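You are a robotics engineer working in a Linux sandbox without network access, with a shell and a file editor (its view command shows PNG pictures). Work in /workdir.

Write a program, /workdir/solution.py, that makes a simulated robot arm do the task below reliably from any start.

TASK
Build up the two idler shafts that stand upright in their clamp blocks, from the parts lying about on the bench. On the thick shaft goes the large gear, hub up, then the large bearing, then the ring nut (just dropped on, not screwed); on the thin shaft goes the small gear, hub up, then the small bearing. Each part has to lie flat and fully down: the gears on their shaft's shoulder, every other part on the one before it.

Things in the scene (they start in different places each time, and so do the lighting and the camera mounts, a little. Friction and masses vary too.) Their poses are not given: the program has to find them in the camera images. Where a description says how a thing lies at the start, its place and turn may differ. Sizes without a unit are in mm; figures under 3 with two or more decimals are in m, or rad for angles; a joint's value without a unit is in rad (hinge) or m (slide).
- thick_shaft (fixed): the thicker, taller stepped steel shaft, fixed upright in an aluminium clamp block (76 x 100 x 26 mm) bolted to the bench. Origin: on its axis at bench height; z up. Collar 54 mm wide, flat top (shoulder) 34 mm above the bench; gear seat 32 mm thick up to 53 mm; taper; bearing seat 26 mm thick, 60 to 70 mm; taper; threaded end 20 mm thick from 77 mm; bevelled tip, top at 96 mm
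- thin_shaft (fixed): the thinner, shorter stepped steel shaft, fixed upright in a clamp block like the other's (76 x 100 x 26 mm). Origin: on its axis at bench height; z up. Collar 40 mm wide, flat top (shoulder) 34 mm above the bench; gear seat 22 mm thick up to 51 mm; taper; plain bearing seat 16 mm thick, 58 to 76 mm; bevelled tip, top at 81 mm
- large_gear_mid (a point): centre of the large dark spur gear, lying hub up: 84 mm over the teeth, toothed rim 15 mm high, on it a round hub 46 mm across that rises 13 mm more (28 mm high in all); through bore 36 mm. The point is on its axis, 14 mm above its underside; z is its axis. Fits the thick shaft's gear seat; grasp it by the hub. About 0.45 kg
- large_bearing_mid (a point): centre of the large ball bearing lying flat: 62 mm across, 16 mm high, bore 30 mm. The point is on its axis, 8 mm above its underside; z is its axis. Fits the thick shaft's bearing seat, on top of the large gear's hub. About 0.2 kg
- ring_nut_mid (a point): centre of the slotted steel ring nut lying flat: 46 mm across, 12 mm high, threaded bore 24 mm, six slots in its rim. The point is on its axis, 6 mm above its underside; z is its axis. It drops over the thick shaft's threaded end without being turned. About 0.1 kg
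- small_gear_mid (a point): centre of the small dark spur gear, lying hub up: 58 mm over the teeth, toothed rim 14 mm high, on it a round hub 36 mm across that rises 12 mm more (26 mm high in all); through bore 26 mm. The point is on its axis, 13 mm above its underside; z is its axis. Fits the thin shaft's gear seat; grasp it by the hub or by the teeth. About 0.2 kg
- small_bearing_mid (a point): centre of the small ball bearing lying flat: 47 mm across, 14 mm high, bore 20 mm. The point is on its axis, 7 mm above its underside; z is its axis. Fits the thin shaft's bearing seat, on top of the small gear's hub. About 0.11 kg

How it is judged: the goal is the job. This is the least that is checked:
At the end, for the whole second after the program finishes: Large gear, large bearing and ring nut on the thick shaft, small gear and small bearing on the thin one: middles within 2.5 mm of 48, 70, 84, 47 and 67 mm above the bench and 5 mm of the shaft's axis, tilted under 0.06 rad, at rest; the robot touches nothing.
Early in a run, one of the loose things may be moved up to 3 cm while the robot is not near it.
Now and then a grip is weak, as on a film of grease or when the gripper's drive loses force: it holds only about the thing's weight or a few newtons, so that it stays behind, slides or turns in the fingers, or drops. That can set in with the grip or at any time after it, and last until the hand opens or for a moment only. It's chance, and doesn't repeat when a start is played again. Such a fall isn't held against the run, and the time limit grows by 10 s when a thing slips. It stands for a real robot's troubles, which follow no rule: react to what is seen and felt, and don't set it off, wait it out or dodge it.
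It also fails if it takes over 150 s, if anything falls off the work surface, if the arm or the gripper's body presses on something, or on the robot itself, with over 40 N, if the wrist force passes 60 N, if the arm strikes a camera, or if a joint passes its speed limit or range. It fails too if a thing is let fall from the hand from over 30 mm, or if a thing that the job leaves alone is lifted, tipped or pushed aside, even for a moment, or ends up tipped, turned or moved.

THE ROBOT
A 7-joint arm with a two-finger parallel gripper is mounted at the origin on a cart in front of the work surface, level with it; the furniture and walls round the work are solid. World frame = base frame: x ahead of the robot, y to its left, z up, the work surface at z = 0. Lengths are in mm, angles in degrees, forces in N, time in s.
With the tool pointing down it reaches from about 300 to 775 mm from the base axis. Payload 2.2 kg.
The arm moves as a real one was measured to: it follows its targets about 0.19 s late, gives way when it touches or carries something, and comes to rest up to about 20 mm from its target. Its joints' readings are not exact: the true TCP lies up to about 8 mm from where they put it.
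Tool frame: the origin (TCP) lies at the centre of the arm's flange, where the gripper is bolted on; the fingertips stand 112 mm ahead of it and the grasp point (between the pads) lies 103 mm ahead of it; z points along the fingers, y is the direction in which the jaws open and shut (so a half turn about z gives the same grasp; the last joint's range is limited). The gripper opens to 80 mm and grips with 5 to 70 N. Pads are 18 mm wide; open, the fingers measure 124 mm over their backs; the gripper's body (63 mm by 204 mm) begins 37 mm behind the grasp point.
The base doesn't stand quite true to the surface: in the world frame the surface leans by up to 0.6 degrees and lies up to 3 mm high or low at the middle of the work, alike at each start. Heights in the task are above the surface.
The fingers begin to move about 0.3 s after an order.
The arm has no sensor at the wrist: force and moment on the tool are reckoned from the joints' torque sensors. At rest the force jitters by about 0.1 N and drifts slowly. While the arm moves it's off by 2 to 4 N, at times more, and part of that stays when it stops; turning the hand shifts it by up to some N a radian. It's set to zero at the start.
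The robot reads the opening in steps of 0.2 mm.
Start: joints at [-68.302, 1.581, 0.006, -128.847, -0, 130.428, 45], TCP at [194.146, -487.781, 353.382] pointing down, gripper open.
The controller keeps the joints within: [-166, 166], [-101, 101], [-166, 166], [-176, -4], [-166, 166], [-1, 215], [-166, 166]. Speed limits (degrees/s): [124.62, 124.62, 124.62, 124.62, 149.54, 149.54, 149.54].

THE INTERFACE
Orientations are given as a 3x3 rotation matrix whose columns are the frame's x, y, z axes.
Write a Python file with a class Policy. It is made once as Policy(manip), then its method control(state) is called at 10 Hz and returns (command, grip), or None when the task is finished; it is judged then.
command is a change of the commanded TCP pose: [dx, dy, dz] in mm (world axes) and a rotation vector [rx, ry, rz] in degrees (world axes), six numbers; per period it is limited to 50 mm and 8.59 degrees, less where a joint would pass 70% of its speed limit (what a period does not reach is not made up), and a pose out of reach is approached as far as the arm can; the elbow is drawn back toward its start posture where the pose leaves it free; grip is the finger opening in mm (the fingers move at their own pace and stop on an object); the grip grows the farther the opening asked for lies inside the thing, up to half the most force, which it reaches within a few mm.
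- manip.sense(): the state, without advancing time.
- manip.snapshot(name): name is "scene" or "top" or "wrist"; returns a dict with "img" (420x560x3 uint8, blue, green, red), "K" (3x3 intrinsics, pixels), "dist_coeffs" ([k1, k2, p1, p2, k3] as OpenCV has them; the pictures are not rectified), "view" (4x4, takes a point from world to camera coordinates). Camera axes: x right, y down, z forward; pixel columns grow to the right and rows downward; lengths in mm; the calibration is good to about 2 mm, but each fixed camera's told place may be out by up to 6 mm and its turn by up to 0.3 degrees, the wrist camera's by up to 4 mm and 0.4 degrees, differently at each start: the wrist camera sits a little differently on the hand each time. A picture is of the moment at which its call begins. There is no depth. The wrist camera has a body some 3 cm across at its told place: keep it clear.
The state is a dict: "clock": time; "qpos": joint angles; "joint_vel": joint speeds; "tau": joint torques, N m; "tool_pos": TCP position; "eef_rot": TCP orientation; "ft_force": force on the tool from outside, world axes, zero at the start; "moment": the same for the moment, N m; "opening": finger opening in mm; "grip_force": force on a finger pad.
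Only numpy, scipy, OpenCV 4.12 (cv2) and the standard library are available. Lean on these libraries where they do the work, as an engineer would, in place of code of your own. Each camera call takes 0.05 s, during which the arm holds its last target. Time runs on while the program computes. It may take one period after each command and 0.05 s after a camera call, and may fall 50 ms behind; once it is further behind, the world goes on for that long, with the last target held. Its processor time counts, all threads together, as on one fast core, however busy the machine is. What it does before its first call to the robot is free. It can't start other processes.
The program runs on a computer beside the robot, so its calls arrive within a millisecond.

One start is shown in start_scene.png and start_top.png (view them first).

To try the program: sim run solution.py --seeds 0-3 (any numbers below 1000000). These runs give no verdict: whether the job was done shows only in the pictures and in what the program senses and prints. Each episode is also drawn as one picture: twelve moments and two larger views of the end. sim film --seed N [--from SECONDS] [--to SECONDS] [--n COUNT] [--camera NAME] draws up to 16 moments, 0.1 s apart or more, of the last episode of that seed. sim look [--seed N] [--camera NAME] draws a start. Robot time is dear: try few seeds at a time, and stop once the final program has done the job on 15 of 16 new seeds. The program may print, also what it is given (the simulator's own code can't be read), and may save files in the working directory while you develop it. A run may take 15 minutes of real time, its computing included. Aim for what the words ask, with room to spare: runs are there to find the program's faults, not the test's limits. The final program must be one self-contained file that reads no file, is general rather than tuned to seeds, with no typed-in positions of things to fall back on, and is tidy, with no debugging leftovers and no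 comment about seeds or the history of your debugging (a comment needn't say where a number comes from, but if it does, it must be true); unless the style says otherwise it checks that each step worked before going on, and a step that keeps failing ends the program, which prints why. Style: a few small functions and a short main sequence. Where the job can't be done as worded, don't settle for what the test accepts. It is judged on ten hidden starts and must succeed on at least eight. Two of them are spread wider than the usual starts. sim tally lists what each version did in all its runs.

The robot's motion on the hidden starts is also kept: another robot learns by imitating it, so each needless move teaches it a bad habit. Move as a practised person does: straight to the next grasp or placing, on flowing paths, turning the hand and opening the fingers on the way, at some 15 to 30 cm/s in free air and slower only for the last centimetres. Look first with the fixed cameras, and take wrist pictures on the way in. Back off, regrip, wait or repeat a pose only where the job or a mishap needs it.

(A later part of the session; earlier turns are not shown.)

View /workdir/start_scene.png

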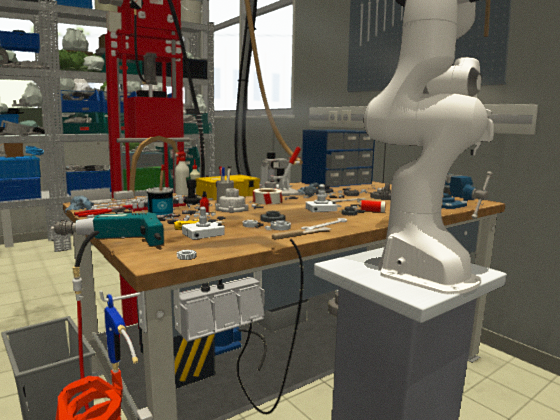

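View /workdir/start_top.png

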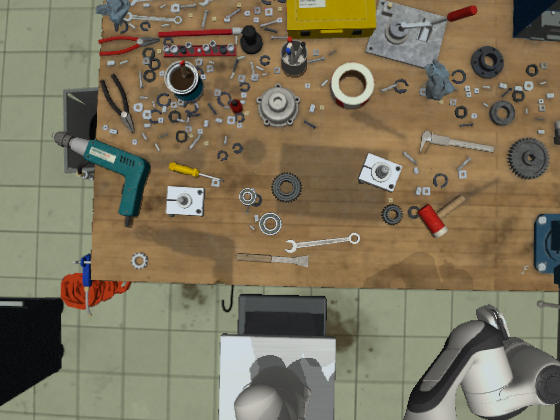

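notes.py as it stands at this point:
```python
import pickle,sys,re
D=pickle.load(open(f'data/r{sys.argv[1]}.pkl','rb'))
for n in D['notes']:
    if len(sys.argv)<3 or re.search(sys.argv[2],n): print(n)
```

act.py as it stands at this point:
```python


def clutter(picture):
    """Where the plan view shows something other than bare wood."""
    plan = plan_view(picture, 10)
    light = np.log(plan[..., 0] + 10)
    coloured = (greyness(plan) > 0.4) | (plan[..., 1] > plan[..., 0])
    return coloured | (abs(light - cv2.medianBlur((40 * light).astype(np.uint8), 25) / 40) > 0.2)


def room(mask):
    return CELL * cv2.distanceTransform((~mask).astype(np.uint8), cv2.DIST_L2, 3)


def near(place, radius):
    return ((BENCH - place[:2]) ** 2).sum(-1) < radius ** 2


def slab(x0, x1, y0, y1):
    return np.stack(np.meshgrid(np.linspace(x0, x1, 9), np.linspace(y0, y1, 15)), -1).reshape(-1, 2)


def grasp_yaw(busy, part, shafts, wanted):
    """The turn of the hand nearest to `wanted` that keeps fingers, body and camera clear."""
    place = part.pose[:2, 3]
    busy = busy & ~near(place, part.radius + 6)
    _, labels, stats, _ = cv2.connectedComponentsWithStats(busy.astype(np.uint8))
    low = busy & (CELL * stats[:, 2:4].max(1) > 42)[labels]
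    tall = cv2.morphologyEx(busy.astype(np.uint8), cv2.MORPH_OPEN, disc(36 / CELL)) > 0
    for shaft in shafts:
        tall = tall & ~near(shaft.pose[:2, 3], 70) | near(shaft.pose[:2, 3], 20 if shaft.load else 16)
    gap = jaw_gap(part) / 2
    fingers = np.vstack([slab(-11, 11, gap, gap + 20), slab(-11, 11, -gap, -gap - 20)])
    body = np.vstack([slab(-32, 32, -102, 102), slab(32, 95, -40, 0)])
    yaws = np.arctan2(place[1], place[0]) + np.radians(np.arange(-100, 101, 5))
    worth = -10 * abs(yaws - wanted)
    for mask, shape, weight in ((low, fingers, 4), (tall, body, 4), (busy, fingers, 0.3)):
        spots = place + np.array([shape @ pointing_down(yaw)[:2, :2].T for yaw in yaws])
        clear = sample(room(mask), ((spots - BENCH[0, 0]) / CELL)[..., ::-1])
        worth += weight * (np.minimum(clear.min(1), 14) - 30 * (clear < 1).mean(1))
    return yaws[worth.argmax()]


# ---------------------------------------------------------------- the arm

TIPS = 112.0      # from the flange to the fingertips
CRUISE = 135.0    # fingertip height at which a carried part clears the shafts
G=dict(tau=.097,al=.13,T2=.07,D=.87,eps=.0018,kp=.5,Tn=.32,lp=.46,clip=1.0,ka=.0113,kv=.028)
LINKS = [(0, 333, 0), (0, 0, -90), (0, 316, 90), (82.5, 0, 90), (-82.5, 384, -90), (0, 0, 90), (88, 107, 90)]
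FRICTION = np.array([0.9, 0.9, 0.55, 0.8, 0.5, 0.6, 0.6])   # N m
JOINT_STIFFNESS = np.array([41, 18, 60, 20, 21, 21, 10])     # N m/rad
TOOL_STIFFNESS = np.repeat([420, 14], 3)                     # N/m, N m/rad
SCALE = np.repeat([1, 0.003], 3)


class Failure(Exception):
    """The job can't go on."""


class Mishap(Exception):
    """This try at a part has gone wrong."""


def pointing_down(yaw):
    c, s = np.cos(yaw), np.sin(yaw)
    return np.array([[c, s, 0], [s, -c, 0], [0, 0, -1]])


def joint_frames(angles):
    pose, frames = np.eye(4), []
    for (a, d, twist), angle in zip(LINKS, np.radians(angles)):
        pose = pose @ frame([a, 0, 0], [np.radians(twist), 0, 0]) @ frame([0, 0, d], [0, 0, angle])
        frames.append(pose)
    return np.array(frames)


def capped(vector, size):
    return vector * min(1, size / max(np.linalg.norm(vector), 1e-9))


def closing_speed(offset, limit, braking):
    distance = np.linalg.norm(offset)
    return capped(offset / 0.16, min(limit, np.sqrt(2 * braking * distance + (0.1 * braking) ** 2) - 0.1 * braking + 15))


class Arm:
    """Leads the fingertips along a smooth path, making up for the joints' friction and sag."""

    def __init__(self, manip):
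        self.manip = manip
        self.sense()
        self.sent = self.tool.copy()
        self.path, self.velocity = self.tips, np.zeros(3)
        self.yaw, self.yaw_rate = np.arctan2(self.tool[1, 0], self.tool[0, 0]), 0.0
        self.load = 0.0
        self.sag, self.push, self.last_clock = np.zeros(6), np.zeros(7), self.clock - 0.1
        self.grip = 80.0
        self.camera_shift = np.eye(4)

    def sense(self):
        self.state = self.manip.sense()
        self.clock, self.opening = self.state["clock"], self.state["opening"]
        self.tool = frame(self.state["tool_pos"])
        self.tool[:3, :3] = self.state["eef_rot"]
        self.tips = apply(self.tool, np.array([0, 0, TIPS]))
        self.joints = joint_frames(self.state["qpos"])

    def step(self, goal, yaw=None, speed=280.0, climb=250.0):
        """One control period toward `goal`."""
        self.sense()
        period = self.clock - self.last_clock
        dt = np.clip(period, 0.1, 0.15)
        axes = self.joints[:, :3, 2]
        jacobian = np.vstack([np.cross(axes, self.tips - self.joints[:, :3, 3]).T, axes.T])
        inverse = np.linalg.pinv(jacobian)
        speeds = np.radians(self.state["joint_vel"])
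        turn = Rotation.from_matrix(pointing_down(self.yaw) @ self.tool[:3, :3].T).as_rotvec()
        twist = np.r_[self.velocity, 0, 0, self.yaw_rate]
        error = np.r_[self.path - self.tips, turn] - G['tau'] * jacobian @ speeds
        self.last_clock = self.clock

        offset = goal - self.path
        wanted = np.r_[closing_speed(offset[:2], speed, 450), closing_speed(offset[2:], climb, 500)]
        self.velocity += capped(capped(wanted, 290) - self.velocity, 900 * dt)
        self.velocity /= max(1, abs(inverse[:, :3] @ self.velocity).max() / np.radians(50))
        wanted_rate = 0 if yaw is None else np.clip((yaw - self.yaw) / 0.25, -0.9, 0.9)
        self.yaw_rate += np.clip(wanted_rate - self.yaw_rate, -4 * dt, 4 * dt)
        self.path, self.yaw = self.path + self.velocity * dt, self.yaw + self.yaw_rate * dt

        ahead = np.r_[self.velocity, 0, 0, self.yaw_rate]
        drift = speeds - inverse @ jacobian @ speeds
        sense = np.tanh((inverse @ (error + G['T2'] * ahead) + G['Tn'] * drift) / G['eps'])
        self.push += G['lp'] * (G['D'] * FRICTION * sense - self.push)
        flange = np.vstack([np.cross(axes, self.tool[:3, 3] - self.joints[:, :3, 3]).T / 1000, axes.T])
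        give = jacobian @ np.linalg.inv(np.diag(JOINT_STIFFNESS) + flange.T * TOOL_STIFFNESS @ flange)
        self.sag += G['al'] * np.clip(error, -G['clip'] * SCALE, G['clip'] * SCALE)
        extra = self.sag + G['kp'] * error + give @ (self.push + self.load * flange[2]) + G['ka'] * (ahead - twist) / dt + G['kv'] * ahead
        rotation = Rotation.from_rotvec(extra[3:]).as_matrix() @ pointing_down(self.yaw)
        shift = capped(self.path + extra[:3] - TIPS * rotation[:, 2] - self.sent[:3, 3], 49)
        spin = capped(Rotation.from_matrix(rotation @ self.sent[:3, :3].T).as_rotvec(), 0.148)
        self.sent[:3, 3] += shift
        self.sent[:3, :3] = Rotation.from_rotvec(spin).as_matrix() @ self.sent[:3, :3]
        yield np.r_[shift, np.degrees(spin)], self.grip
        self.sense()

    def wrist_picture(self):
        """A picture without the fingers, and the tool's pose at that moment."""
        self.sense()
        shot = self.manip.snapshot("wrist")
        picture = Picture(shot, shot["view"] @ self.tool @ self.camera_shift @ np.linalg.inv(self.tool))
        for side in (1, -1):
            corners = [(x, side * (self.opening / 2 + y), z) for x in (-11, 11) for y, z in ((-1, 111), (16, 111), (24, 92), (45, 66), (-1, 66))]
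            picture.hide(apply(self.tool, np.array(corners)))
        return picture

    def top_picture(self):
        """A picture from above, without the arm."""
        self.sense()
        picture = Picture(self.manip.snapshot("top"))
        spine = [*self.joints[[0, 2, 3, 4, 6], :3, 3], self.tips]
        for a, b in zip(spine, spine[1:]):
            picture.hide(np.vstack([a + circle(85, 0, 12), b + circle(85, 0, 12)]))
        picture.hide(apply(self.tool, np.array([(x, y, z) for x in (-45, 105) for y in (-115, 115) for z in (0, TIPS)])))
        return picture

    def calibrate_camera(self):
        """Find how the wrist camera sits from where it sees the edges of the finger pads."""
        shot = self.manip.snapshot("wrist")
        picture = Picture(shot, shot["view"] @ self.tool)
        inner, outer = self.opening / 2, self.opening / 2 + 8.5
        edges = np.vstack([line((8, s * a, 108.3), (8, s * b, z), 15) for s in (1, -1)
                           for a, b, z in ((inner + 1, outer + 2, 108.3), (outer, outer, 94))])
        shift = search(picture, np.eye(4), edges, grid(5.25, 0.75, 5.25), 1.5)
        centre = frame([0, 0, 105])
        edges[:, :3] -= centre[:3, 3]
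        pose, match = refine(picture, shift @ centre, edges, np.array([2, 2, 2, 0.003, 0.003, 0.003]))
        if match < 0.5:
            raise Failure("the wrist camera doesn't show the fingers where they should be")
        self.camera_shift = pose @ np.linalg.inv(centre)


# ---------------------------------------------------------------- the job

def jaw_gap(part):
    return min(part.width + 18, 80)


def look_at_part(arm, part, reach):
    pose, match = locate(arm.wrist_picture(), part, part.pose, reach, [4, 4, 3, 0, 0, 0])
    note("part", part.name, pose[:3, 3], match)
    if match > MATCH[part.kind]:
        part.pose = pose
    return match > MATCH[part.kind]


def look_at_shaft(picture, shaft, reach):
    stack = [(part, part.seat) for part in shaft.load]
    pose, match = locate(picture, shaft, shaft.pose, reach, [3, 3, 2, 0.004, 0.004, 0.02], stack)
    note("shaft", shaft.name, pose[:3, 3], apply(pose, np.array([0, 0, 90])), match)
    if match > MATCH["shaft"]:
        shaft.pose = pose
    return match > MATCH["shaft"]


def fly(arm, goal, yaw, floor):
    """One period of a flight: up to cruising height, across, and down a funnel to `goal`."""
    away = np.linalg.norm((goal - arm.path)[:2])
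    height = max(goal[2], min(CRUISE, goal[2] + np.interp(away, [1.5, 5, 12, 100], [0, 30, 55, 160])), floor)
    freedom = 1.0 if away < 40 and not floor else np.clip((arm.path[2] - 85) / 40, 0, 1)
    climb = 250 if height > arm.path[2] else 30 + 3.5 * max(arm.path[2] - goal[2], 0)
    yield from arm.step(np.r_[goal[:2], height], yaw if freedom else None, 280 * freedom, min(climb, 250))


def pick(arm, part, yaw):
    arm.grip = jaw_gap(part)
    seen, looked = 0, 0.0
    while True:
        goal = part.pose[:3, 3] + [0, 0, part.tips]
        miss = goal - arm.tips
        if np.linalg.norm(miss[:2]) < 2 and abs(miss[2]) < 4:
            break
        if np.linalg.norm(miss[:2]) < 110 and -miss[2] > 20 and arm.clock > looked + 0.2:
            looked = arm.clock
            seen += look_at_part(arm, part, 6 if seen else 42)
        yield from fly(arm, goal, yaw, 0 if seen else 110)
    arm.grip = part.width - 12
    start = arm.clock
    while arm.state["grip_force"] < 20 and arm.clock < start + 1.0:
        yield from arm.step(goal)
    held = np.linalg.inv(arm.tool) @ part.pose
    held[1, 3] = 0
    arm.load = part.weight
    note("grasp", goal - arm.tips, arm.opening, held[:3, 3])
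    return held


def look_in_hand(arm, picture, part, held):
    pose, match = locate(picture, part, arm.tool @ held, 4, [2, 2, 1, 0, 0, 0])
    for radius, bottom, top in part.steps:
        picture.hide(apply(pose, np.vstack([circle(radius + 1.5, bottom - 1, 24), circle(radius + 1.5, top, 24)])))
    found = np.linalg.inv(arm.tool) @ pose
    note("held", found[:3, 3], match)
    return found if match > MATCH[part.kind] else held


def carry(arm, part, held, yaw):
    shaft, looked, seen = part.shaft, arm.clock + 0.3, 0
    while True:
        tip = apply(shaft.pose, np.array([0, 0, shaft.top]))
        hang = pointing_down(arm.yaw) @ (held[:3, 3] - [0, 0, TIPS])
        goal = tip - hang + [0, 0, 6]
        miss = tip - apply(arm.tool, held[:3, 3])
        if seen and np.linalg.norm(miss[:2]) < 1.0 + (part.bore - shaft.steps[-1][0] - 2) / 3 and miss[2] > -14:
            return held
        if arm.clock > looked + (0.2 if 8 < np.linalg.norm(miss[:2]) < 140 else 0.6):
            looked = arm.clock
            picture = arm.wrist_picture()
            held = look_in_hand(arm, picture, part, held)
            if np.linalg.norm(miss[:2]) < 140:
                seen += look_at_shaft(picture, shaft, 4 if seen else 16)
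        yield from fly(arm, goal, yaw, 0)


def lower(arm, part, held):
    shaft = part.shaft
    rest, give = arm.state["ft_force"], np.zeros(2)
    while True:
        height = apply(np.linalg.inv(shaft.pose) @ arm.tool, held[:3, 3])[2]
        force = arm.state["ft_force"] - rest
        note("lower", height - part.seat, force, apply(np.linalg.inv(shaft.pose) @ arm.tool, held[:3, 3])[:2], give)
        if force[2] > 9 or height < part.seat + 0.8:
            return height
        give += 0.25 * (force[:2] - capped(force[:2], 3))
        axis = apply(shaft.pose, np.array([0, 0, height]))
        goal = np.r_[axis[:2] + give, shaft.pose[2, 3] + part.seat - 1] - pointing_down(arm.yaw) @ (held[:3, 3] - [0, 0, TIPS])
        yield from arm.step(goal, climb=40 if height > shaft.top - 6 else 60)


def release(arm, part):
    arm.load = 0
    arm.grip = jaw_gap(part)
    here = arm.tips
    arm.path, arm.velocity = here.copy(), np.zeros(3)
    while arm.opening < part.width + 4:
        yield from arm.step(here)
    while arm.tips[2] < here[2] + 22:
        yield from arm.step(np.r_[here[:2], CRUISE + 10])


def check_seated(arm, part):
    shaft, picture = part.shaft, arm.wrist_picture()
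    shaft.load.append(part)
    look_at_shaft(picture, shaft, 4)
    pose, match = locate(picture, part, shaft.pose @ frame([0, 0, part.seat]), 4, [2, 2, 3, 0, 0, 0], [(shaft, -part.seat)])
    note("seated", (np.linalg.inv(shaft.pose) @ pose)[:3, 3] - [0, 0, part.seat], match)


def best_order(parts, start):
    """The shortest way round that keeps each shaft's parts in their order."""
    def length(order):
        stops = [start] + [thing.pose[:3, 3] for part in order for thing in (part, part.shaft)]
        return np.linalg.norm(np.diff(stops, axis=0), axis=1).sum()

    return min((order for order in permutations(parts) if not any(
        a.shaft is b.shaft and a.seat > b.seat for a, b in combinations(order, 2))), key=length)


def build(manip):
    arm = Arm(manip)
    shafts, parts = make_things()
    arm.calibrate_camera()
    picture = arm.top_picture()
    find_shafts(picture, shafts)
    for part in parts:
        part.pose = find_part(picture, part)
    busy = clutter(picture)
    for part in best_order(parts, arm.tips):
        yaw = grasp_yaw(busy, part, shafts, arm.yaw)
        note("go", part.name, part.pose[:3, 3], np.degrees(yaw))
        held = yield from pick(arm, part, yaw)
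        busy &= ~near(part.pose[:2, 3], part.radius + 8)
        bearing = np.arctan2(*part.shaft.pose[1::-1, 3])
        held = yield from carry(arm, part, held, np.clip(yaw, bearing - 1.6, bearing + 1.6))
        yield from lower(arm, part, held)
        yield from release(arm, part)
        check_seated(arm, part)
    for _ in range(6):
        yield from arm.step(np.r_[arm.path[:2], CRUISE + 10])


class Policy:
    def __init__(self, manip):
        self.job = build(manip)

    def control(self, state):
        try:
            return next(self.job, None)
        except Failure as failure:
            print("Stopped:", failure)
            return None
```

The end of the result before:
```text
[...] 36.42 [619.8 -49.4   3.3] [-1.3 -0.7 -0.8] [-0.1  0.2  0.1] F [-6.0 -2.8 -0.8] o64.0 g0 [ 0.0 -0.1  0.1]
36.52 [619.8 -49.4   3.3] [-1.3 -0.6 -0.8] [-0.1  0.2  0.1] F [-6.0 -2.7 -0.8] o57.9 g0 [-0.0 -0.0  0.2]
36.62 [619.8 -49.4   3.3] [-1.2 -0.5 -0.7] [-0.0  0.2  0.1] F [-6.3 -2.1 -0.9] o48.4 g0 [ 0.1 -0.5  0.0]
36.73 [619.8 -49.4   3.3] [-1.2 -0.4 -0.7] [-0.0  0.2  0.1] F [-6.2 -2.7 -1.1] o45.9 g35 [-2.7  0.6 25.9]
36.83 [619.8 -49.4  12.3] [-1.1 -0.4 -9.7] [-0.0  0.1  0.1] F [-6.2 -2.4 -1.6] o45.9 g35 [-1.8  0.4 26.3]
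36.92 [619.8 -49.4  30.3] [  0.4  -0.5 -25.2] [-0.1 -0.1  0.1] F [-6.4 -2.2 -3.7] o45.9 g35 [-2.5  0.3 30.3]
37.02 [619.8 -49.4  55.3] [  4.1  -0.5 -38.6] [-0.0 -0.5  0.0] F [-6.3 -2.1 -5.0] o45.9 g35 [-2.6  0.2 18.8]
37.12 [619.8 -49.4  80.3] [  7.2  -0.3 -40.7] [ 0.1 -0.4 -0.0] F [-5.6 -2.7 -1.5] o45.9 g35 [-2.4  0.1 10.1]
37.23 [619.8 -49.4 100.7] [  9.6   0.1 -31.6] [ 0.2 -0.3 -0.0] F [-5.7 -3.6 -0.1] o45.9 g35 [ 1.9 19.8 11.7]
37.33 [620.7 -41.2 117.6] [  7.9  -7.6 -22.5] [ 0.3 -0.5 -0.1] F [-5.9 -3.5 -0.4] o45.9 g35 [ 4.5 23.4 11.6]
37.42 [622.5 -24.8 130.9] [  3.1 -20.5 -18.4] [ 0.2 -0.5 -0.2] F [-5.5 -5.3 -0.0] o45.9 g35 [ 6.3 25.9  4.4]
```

```bash
cd /workdir; python3 - <<'E'
s=open('act.py').read()
s=s.replace("if force[2] > 9 or height < part.seat + 0.8:","if force[2] > 9 or height < part.seat + 2:")
s=s.replace("if np.linalg.norm(miss[:2]) < 2 and abs(miss[2]) < 4:","if np.linalg.norm(miss[:2]) < 4 and abs(miss[2]) < 4:")
s=s.replace("reach, [4, 4, 3, 0, 0, 0])","reach, [4, 4, 3 if reach > 10 else 0.7, 0, 0, 0])")
s=s.replace("[3, 3, 2, 0.004, 0.004, 0.02]","[3, 3, 2, 0.01, 0.01, 0.02]")
s=s.replace('''    note("part",''','''    _D['obs'].append((len(_D['pics'])-1,part.name,pose,match,[],None))\n    note("part",''')
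s=s.replace('''    note("shaft",''','''    _D['obs'].append((len(_D['pics'])-1,shaft.name,pose,match,[p.name for p in shaft.load],picture.free[::4,::4]))\n    note("shaft",''')
s=s.replace('''    note("held",''','''    _D['obs'].append((len(_D['pics'])-1,'held '+part.name,pose,match,[],None))\n    note("held",''')
s=s.replace("        self.camera_shift = pose @ np.linalg.inv(centre)\n","        self.camera_shift = pose @ np.linalg.inv(centre)\n        _D['shift']=self.camera_shift;note('cam',self.camera_shift[:3,3],match)\n")
open('act.py','w').write(s)
E
sed -i "s/_D=dict(log/_D=dict(obs=[],log/" devtail.py
cat vis.py act.py devtail.py > dev.py; sim run dev.py --seeds 1-3;  for i in 503768 523869 515540; do python3 notes.py $i '^(?!.*lower)'; done
```

```text
seed 1: ran (45.22 s, 0.97 s of it while the program computed)
  peaks (forces smoothed over 0.04 s; joint_speed as a share of its limit): {'wrist_N': 13.48, 'joint_speed': 0.47}
  printed:
    id 503768
seed 2: ran (37.26 s, 0.81 s of it while the program computed)
  peaks (forces smoothed over 0.04 s; joint_speed as a share of its limit): {'wrist_N': 9.06, 'joint_speed': 0.45}
  printed:
    id 523869
seed 3: ran (42.27 s, 0.87 s of it while the program computed)
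  peaks (forces smoothed over 0.04 s; joint_speed as a share of its limit): {'wrist_N': 6.5, 'joint_speed': 0.55}
  printed:
    id 515540
seed 1 drawn, picture: /workdir/pics/film_23_1.png
seed 2 drawn, picture: /workdir/pics/film_23_2.png
seed 3 drawn, picture: /workdir/pics/film_23_3.png
3 run
0.05 cam [-0.8 -2.9 -0.3] 0.95
0.60 go large gear [ 374. -390.    0.] -21.20
1.25 part large gear [ 369.1 -398.8   -0.8] 0.70
1.50 part large gear [ 370.2 -400.6   -0.7] 0.73
1.75 part large gear [ 371.3 -402.2   -0.4] 0.68
2.00 part large gear [ 372.7 -401.8   -0.4] 0.62
2.90 grasp [-0.6 -1.1  0.1] 43.81 [ -0.2   0.  130.9]
3.95 held [  0.3   0.3 130.7] 0.54
4.50 held [  0.4   0.3 130.6] 0.53
4.50 shaft thick shaft [ 677.1 -193.2   -0.3] [ 677.4 -192.4   89.7] 0.58
4.75 held [  0.4   0.2 130.6] 0.50
4.75 shaft thick shaft [ 678.2 -195.1   -1.7] [ 678.7 -193.6   88.3] 0.77
5.00 held [  0.5   0.2 130.5] 0.48
5.00 shaft thick shaft [ 678.5 -197.1   -0.7] [ 678.6 -195.1   89.3] 0.78
8.05 shaft thick shaft [ 678.9 -196.9    0.9] [ 679.  -194.5   90.9] 0.74
8.05 seated [-0.8 -0.9 -0.2] 0.58
8.10 go small gear [350. 330.   0.] -16.68
10.25 part small gear [353.4 317.7  -1.3] 0.76
10.50 part small gear [354.6 319.3  -1.4] 0.66
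10.75 part small gear [355.4 320.5  -1.4] 0.68
11.00 part small gear [355.1 321.6  -1.6] 0.64
12.10 grasp [-0.4  0.  -0.4] 34.50 [ -0.4   0.  129.4]
13.15 held [ -0.2   0.  130.3] 0.50
13.70 held [ -0.6   0.2 130.9] 0.60
13.70 shaft thin shaft [682.9 172.9   0. ] [682.9 172.9  90. ] 0.00
13.95 held [ -0.8   0.2 131.2] 0.64
13.95 shaft thin shaft [690.2 161.5  -1. ] [689.9 162.4  89. ] 0.74
14.20 held [ -0.8   0.3 131.3] 0.61
14.20 shaft thin shaft [689.2 159.6  -1.3] [688.3 161.2  88.6] 0.82
16.75 shaft thin shaft [687.9 160.1  -1.2] [687.1 161.8  88.8] 0.84
16.75 seated [-1.8  1.   1. ] 0.60
16.80 go small bearing [596.  20.   0.] -18.08
17.35 part small bearing [601.8   2.9   0.8] 0.90
17.60 part small bearing [601.3   4.7   0.7] 0.93
17.85 part small bearing [600.6   6.7   0.6] 0.94
18.10 part small bearing [600.7   7.8   0.2] 0.84
19.00 grasp [ 0.1  0.8 -0.1] 46.76 [ -0.2   0.  115.1]
19.95 held [  0.1  -0.  115.6] 0.70
19.95 shaft thin shaft [684.9 163.2  -3.4] [684.2 164.8  86.6] 0.85
20.20 held [  0.   -0.  115.7] 0.71
20.20 shaft thin shaft [686.5 162.   -4.7] [685.5 164.   85.3] 0.84
20.45 held [  0.   -0.  115.8] 0.72
20.45 shaft thin shaft [687.5 159.7  -2.4] [686.6 161.9  87.6] 0.93
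29.80 shaft thin shaft [687.9 160.1  -1.3] [686.7 162.1  88.6] 0.87
29.80 seated [-0.9  1.   1.6] 0.76
29.80 go large bearing [536. 130.   0.] -86.37
30.35 part large bearing [540.6 115.2  -0.2] 0.91
30.60 part large bearing [540.7 117.2  -0.4] 0.95
30.85 part large bearing [540.6 120.4  -0.8] 0.93
31.10 part large bearing [540.9 122.2  -1.3] 0.90
32.70 grasp [2.1 2.1 2.1] 62.88 [ -2.    0.  113.9]
33.75 held [ -3.3   0.2 114.2] 0.70
34.30 held [ -3.4   0.2 114.3] 0.72
34.30 shaft thick shaft [ 678.9 -196.9    0.9] [ 679.  -194.5   90.9] 0.00
34.55 held [ -3.5   0.2 114.4] 0.72
34.55 shaft thick shaft [ 682.8 -194.4    0.4] [ 683.  -192.6   90.3] 0.75
34.80 held [ -3.4   0.2 114.3] 0.72
34.80 shaft thick shaft [ 681.1 -194.9    0.9] [ 681.4 -192.7   90.8] 0.83
35.45 held [ -3.5   0.2 114.4] 0.71
35.45 shaft thick shaft [ 681.1 -194.9    0.9] [ 681.4 -192.7   90.8] 0.00
37.40 shaft thick shaft [ 680.5 -194.5    1. ] [ 680.8 -192.2   91. ] 0.70
37.40 seated [-0.8 -3.2  0.6] 0.79
37.40 go ring nut [ 542. -188.    0.] -94.13
37.85 part ring nut [ 544.7 -203.7    0.7] 0.68
38.10 part ring nut [ 545.4 -202.5    0.7] 0.75
38.35 part ring nut [ 546.2 -200.1    0.7] 0.74
38.60 part ring nut [ 546.8 -199.1    0.5] 0.64
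39.50 grasp [-1.1  0.4  0.2] 44.72 [ -0.4   0.  114.8]
40.15 held [ -1.1   0.2 115. ] 0.33
40.15 shaft thick shaft [ 682.8 -189.7   -0.7] [ 683.  -187.2   89.3] 0.90
40.40 held [ -1.    0.2 115. ] 0.32
40.40 shaft thick shaft [ 682.5 -190.7   -1.1] [ 683.  -188.4   88.9] 0.74
40.65 held [ -1.3   0.2 115.1] 0.38
40.65 shaft thick shaft [ 681.3 -193.8   -0.7] [ 681.9 -191.5   89.3] 0.72
40.90 held [ -0.8   0.  115.3] 0.37
40.90 shaft thick shaft [ 680.8 -195.    -0.4] [ 681.6 -192.9   89.6] 0.68
42.95 shaft thick shaft [ 680.6 -195.    -0.3] [ 681.3 -192.9   89.6] 0.70
42.95 seated [-0.5  0.5  1.4] 0.50
0.05 cam [-2.5 -0.   0.8] 0.82
0.57 go small gear [ 336. -290.    0.] -0.80
1.43 part small gear [ 325.2 -291.5   -0.8] 0.60
1.68 part small gear [ 326.6 -293.4   -0.8] 0.62
1.93 part small gear [ 328.4 -294.1   -0.8] 0.64
2.17 part small gear [ 329.5 -293.9   -0.8] 0.57
3.08 grasp [-1.1 -1.6 -0.1] 35.64 [ -1.    0.  129.1]
4.12 held [ -0.8   0.2 129.4] 0.49
4.38 held [ -0.9   0.3 129.6] 0.56
4.38 shaft thin shaft [ 549.6 -321.8   -0.8] [ 549.7 -321.2   89.2] 0.73
4.62 held [ -0.9   0.4 129.7] 0.48
4.62 shaft thin shaft [ 548.2 -324.    -0.5] [ 548.7 -323.    89.5] 0.87
7.28 shaft thin shaft [ 547.9 -323.7    1. ] [ 548.1 -322.4   91. ] 0.80
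7.28 seated [-0.8  1.2  0.6] 0.54
7.33 go large gear [572. -76.   0.] -2.57
8.18 part large gear [563.2 -83.8  -1.4] 0.59
8.43 part large gear [564.8 -84.8  -1.3] 0.63
8.68 part large gear [566.3 -83.8  -1.4] 0.64
9.68 grasp [ 0.6 -0.3  0.2] 45.17 [  0.6   0.  130.8]
10.72 held [  1.    0.6 130.5] 0.49
11.18 held [  1.2   0.5 130.3] 0.53
11.18 shaft thick shaft [669.6 211.4  -3.1] [669.3 211.6  86.9] 0.53
11.43 held [  1.3   0.4 130.2] 0.55
11.43 shaft thick shaft [671.7 209.3  -2.5] [670.7 210.7  87.5] 0.81
11.68 held [  1.3   0.5 130.1] 0.53
11.68 shaft thick shaft [672.4 208.8  -1.8] [670.9 210.2  88.1] 0.88
14.43 shaft thick shaft [672.2 209.3  -0.2] [670.5 211.2  89.8] 0.69
14.43 seated [-1.   0.8  0.3] 0.57
14.47 go large bearing [512. 302.   0.] 90.53
15.03 part large bearing [507.7 290.1  -1. ] 0.94
15.28 part large bearing [508.6 291.5  -1.2] 0.93
15.53 part large bearing [509.1 293.6  -1.5] 0.91
15.78 part large bearing [509.3 295.5  -1.7] 0.78
16.68 grasp [ 0.5 -0.3 -0.2] 60.38 [ -0.2   0.  116.2]
17.73 held [  0.5   0.  116.1] 0.65
17.73 shaft thick shaft [679.4 208.4   0.1] [677.8 210.4  90.1] 0.85
17.98 held [  0.6  -0.  116.1] 0.67
17.98 shaft thick shaft [677.4 207.4  -0.2] [676.  209.6  89.8] 0.83
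18.23 held [  0.6  -0.  116. ] 0.63
18.23 shaft thick shaft [676.3 206.4  -0.4] [674.8 208.4  89.6] 0.86
20.57 shaft thick shaft [675.  207.3   0.3] [673.9 208.9  90.3] 0.67
20.57 seated [-1.6 -0.3  0.8] 0.78
20.57 go small bearing [480. 100.   0.] 111.77
21.52 part small bearing [479.2  88.1   0.5] 0.91
21.77 part small bearing [478.2  90.7   0.5] 0.86
22.02 part small bearing [477.5  92.9   0.3] 0.77
22.27 part small bearing [477.4  94.5  -0.3] 0.72
23.27 grasp [-0.1  0.   0.3] 46.99 [  0.1   0.  114.7]
24.32 held [  0.3  -0.1 114.7] 0.61
24.98 held [  0.3  -0.1 114.7] 0.65
25.23 held [  0.3  -0.1 114.7] 0.60
25.23 shaft thin shaft [ 547.9 -323.7    1. ] [ 548.1 -322.4   91. ] 0.00
25.48 held [  0.3  -0.1 114.8] 0.62
25.48 shaft thin shaft [ 550.6 -326.3    0.5] [ 551.  -325.    90.5] 0.96
25.73 held [  0.3  -0.  114.8] 0.60
25.73 shaft thin shaft [ 549.6 -325.7    0.1] [ 550.1 -324.5   90.1] 0.89
28.38 shaft thin shaft [ 549.5 -325.3    0.7] [ 550.1 -324.2   90.7] 0.82
28.38 seated [-1.1  0.7  2.1] 0.80
28.38 go ring nut [ 530. -196.    0.] 74.71
28.73 part ring nut [ 529.1 -178.3    0.5] 0.57
28.98 part ring nut [ 531.2 -178.6    0.4] 0.77
29.23 part ring nut [ 533.1 -177.1    0.3] 0.60
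29.48 part ring nut [ 534.4 -176.5    0.2] 0.63
30.48 grasp [-0.2  0.2  0. ] 45.85 [  0.1   0.  115. ]
31.52 held [  3.1  -3.3 114.9] 0.06
32.17 held [ -3.1   2.2 115. ] 0.05
32.42 held [  3.2   1.1 114.9] 0.02
32.42 shaft thick shaft [671.9 209.   -0.7] [670.6 210.5  89.3] 0.61
32.67 held [  5.2   2.6 115. ] 0.03
32.67 shaft thick shaft [673.6 207.7  -0.9] [672.5 209.2  89.1] 0.57
35.12 shaft thick shaft [674.8 206.2  -0.8] [673.3 207.7  89.2] 0.65
35.12 seated [ 3.3 -0.4 -0.5] 0.37
0.05 cam [ 0.9 -0.1 -1.2] 0.90
0.44 go small gear [468. -56.   0.] -66.82
2.29 part small gear [464.2 -53.7  -1.4] 0.74
2.54 part small gear [465.7 -54.6  -1.4] 0.54
2.79 part small gear [467.1 -54.6  -1.4] 0.40
3.04 part small gear [467.5 -54.1  -1.6] 0.33
3.84 grasp [ 0.6 -2.   1.3] 35.41 [  2.1   0.  127.7]
4.89 held [  2.5   0.1 128.2] 0.40
5.24 held [  2.3   0.2 128.5] 0.34
5.24 shaft thin shaft [672.1 169.3  -2.4] [671.8 169.8  87.6] 0.66
5.49 held [  2.3   0.2 128.5] 0.35
5.49 shaft thin shaft [674.1 167.3  -2.4] [673.5 168.8  87.6] 0.69
5.74 held [  2.3   0.3 128.6] 0.39
5.74 shaft thin shaft [675.  165.7  -1.5] [674.3 167.7  88.5] 0.64
8.39 shaft thin shaft [674.6 166.5  -0.8] [674.2 168.5  89.1] 0.75
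8.39 seated [-0.9  2.3  1.1] 0.29
8.44 go large gear [484. 286.   0.] -69.42
9.19 part large gear [467.1 284.5  -2.6] 0.40
9.44 part large gear [467.6 286.6  -2.7] 0.46
9.69 part large gear [467.9 289.2  -2.8] 0.47
9.94 part large gear [467.6 290.4  -2.9] 0.40
10.84 grasp [-0.4 -0.2 -0.2] 45.85 [  0.    0.  131.2]
11.89 held [ -1.    0.3 131.2] 0.28
12.54 held [ -0.8   0.2 131. ] 0.34
12.89 held [ -0.7   0.3 130.9] 0.29
12.89 shaft thick shaft [ 624.3 -164.2    0. ] [ 624.3 -164.2   90. ] 0.00
13.14 held [ -0.6   0.3 131. ] 0.25
13.14 shaft thick shaft [ 624.  -164.     0.1] [ 624.1 -163.5   90.1] 0.75
13.39 held [ -0.5   0.3 130.8] 0.29
13.39 shaft thick shaft [ 623.1 -164.8    0.7] [ 622.9 -164.1   90.7] 0.77
16.04 shaft thick shaft [ 622.9 -164.4    1.8] [ 623.  -163.2   91.8] 0.66
16.04 seated [ 0.2 -1.8 -0.5] 0.27
16.10 go large bearing [562.  78.   0.] -72.10
16.95 part large bearing [560.7  77.6  -2. ] 0.91
17.20 part large bearing [562.4  78.3  -2. ] 0.90
17.45 part large bearing [563.5  80.   -1.9] 0.90
17.70 part large bearing [563.8  81.1  -1.9] 0.83
18.50 grasp [ 0.5 -0.8 -0.2] 61.52 [  0.9   0.  116.2]
19.55 held [  0.4   0.3 116.1] 0.70
19.80 held [  0.5   0.3 116. ] 0.67
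19.80 shaft thick shaft [ 622.9 -164.4    1.8] [ 623.  -163.2   91.8] 0.00
20.05 held [  0.5   0.2 116.1] 0.70
20.05 shaft thick shaft [ 624.2 -164.8    0.1] [ 624.5 -163.5   90.1] 0.71
20.30 held [  0.5   0.2 116. ] 0.68
20.30 shaft thick shaft [ 622.6 -164.    -0.5] [ 622.9 -163.    89.5] 0.57
22.55 shaft thick shaft [ 622.6 -164.5   -0.7] [ 623.3 -164.    89.3] 0.63
22.55 seated [-0.4 -0.3  0.8] 0.81
22.55 go small bearing [ 466. -280.    0.] -41.00
23.20 part small bearing [ 461.8 -281.6    1.2] 0.92
23.45 part small bearing [ 461.4 -280.3    1.1] 0.96
23.70 part small bearing [ 462.  -278.5    0.8] 0.92
23.95 part small bearing [ 462.6 -277.9    0.3] 0.78
24.85 grasp [-0.4  0.4 -0.4] 46.76 [ -0.6   0.  115.4]
25.90 held [ -0.5   0.1 115.9] 0.67
26.55 held [ -0.5   0.1 116. ] 0.68
27.00 held [ -0.5   0.2 116. ] 0.63
27.00 shaft thin shaft [671.3 166.4  -1.9] [670.5 168.5  88.1] 0.54
27.25 held [ -0.6   0.2 116.1] 0.64
27.25 shaft thin shaft [672.7 165.8  -2. ] [672.1 167.9  88. ] 0.79
27.50 held [ -0.6   0.2 116.2] 0.66
27.50 shaft thin shaft [673.5 165.2  -1.7] [672.9 167.3  88.3] 0.85
28.15 held [ -0.6   0.2 116.1] 0.66
28.15 shaft thin shaft [673.7 166.1  -1.5] [673.2 168.1  88.5] 0.97
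28.80 held [ -0.5   0.2 116.1] 0.66
28.80 shaft thin shaft [673.7 166.1  -1.4] [673.2 168.1  88.6] 0.99
29.45 held [ -0.5   0.2 116.1] 0.68
29.45 shaft thin shaft [673.7 166.2  -1.3] [673.2 168.2  88.6] 0.95
30.10 held [ -0.5   0.2 116.1] 0.65
30.10 shaft thin shaft [673.7 166.2  -1.3] [673.2 168.2  88.7] 0.95
30.75 held [ -0.5   0.2 116.1] 0.68
30.75 shaft thin shaft [673.7 166.3  -1.3] [673.2 168.3  88.7] 0.97
31.40 held [ -0.5   0.2 116. ] 0.68
31.40 shaft thin shaft [673.6 166.3  -1.3] [673.2 168.2  88.7] 0.95
33.35 shaft thin shaft [673.6 166.   -1.2] [672.9 168.   88.8] 0.83
33.35 seated [0.2 0.9 0.6] 0.81
33.35 go ring nut [556. 174.   0.] -42.62
33.70 part ring nut [558.2 169.4  -0.2] 0.60
33.95 part ring nut [558.2 171.   -0.3] 0.68
34.20 part ring nut [558.1 173.7  -0.3] 0.61
34.45 part ring nut [558.1 175.   -0.5] 0.49
35.35 grasp [ 1.3  0.2 -0. ] 45.63 [  0.9   0.  115. ]
36.40 held [  0.4   0.3 115.5] 0.30
36.95 held [  0.2   0.3 115.4] 0.35
36.95 shaft thick shaft [ 624.1 -165.5   -1.7] [ 624.8 -164.6   88.3] 0.78
37.20 held [  0.2   0.1 115.7] 0.32
37.20 shaft thick shaft [ 623.5 -165.2   -0.1] [ 624.2 -163.8   89.9] 0.69
37.45 held [ -0.2   0.3 116. ] 0.39
37.45 shaft thick shaft [ 621.8 -165.7    0.1] [ 621.8 -164.    90.1] 0.74
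38.10 held [  0.9   0.  115.5] 0.28
38.10 shaft thick shaft [ 621.6 -165.4    0.4] [ 621.6 -163.7   90.3] 0.92
39.95 shaft thick shaft [ 621.4 -165.8    0.6] [ 621.4 -163.8   90.6] 0.73
39.95 seated [-0.6 -1.4  0.1] 0.49
```

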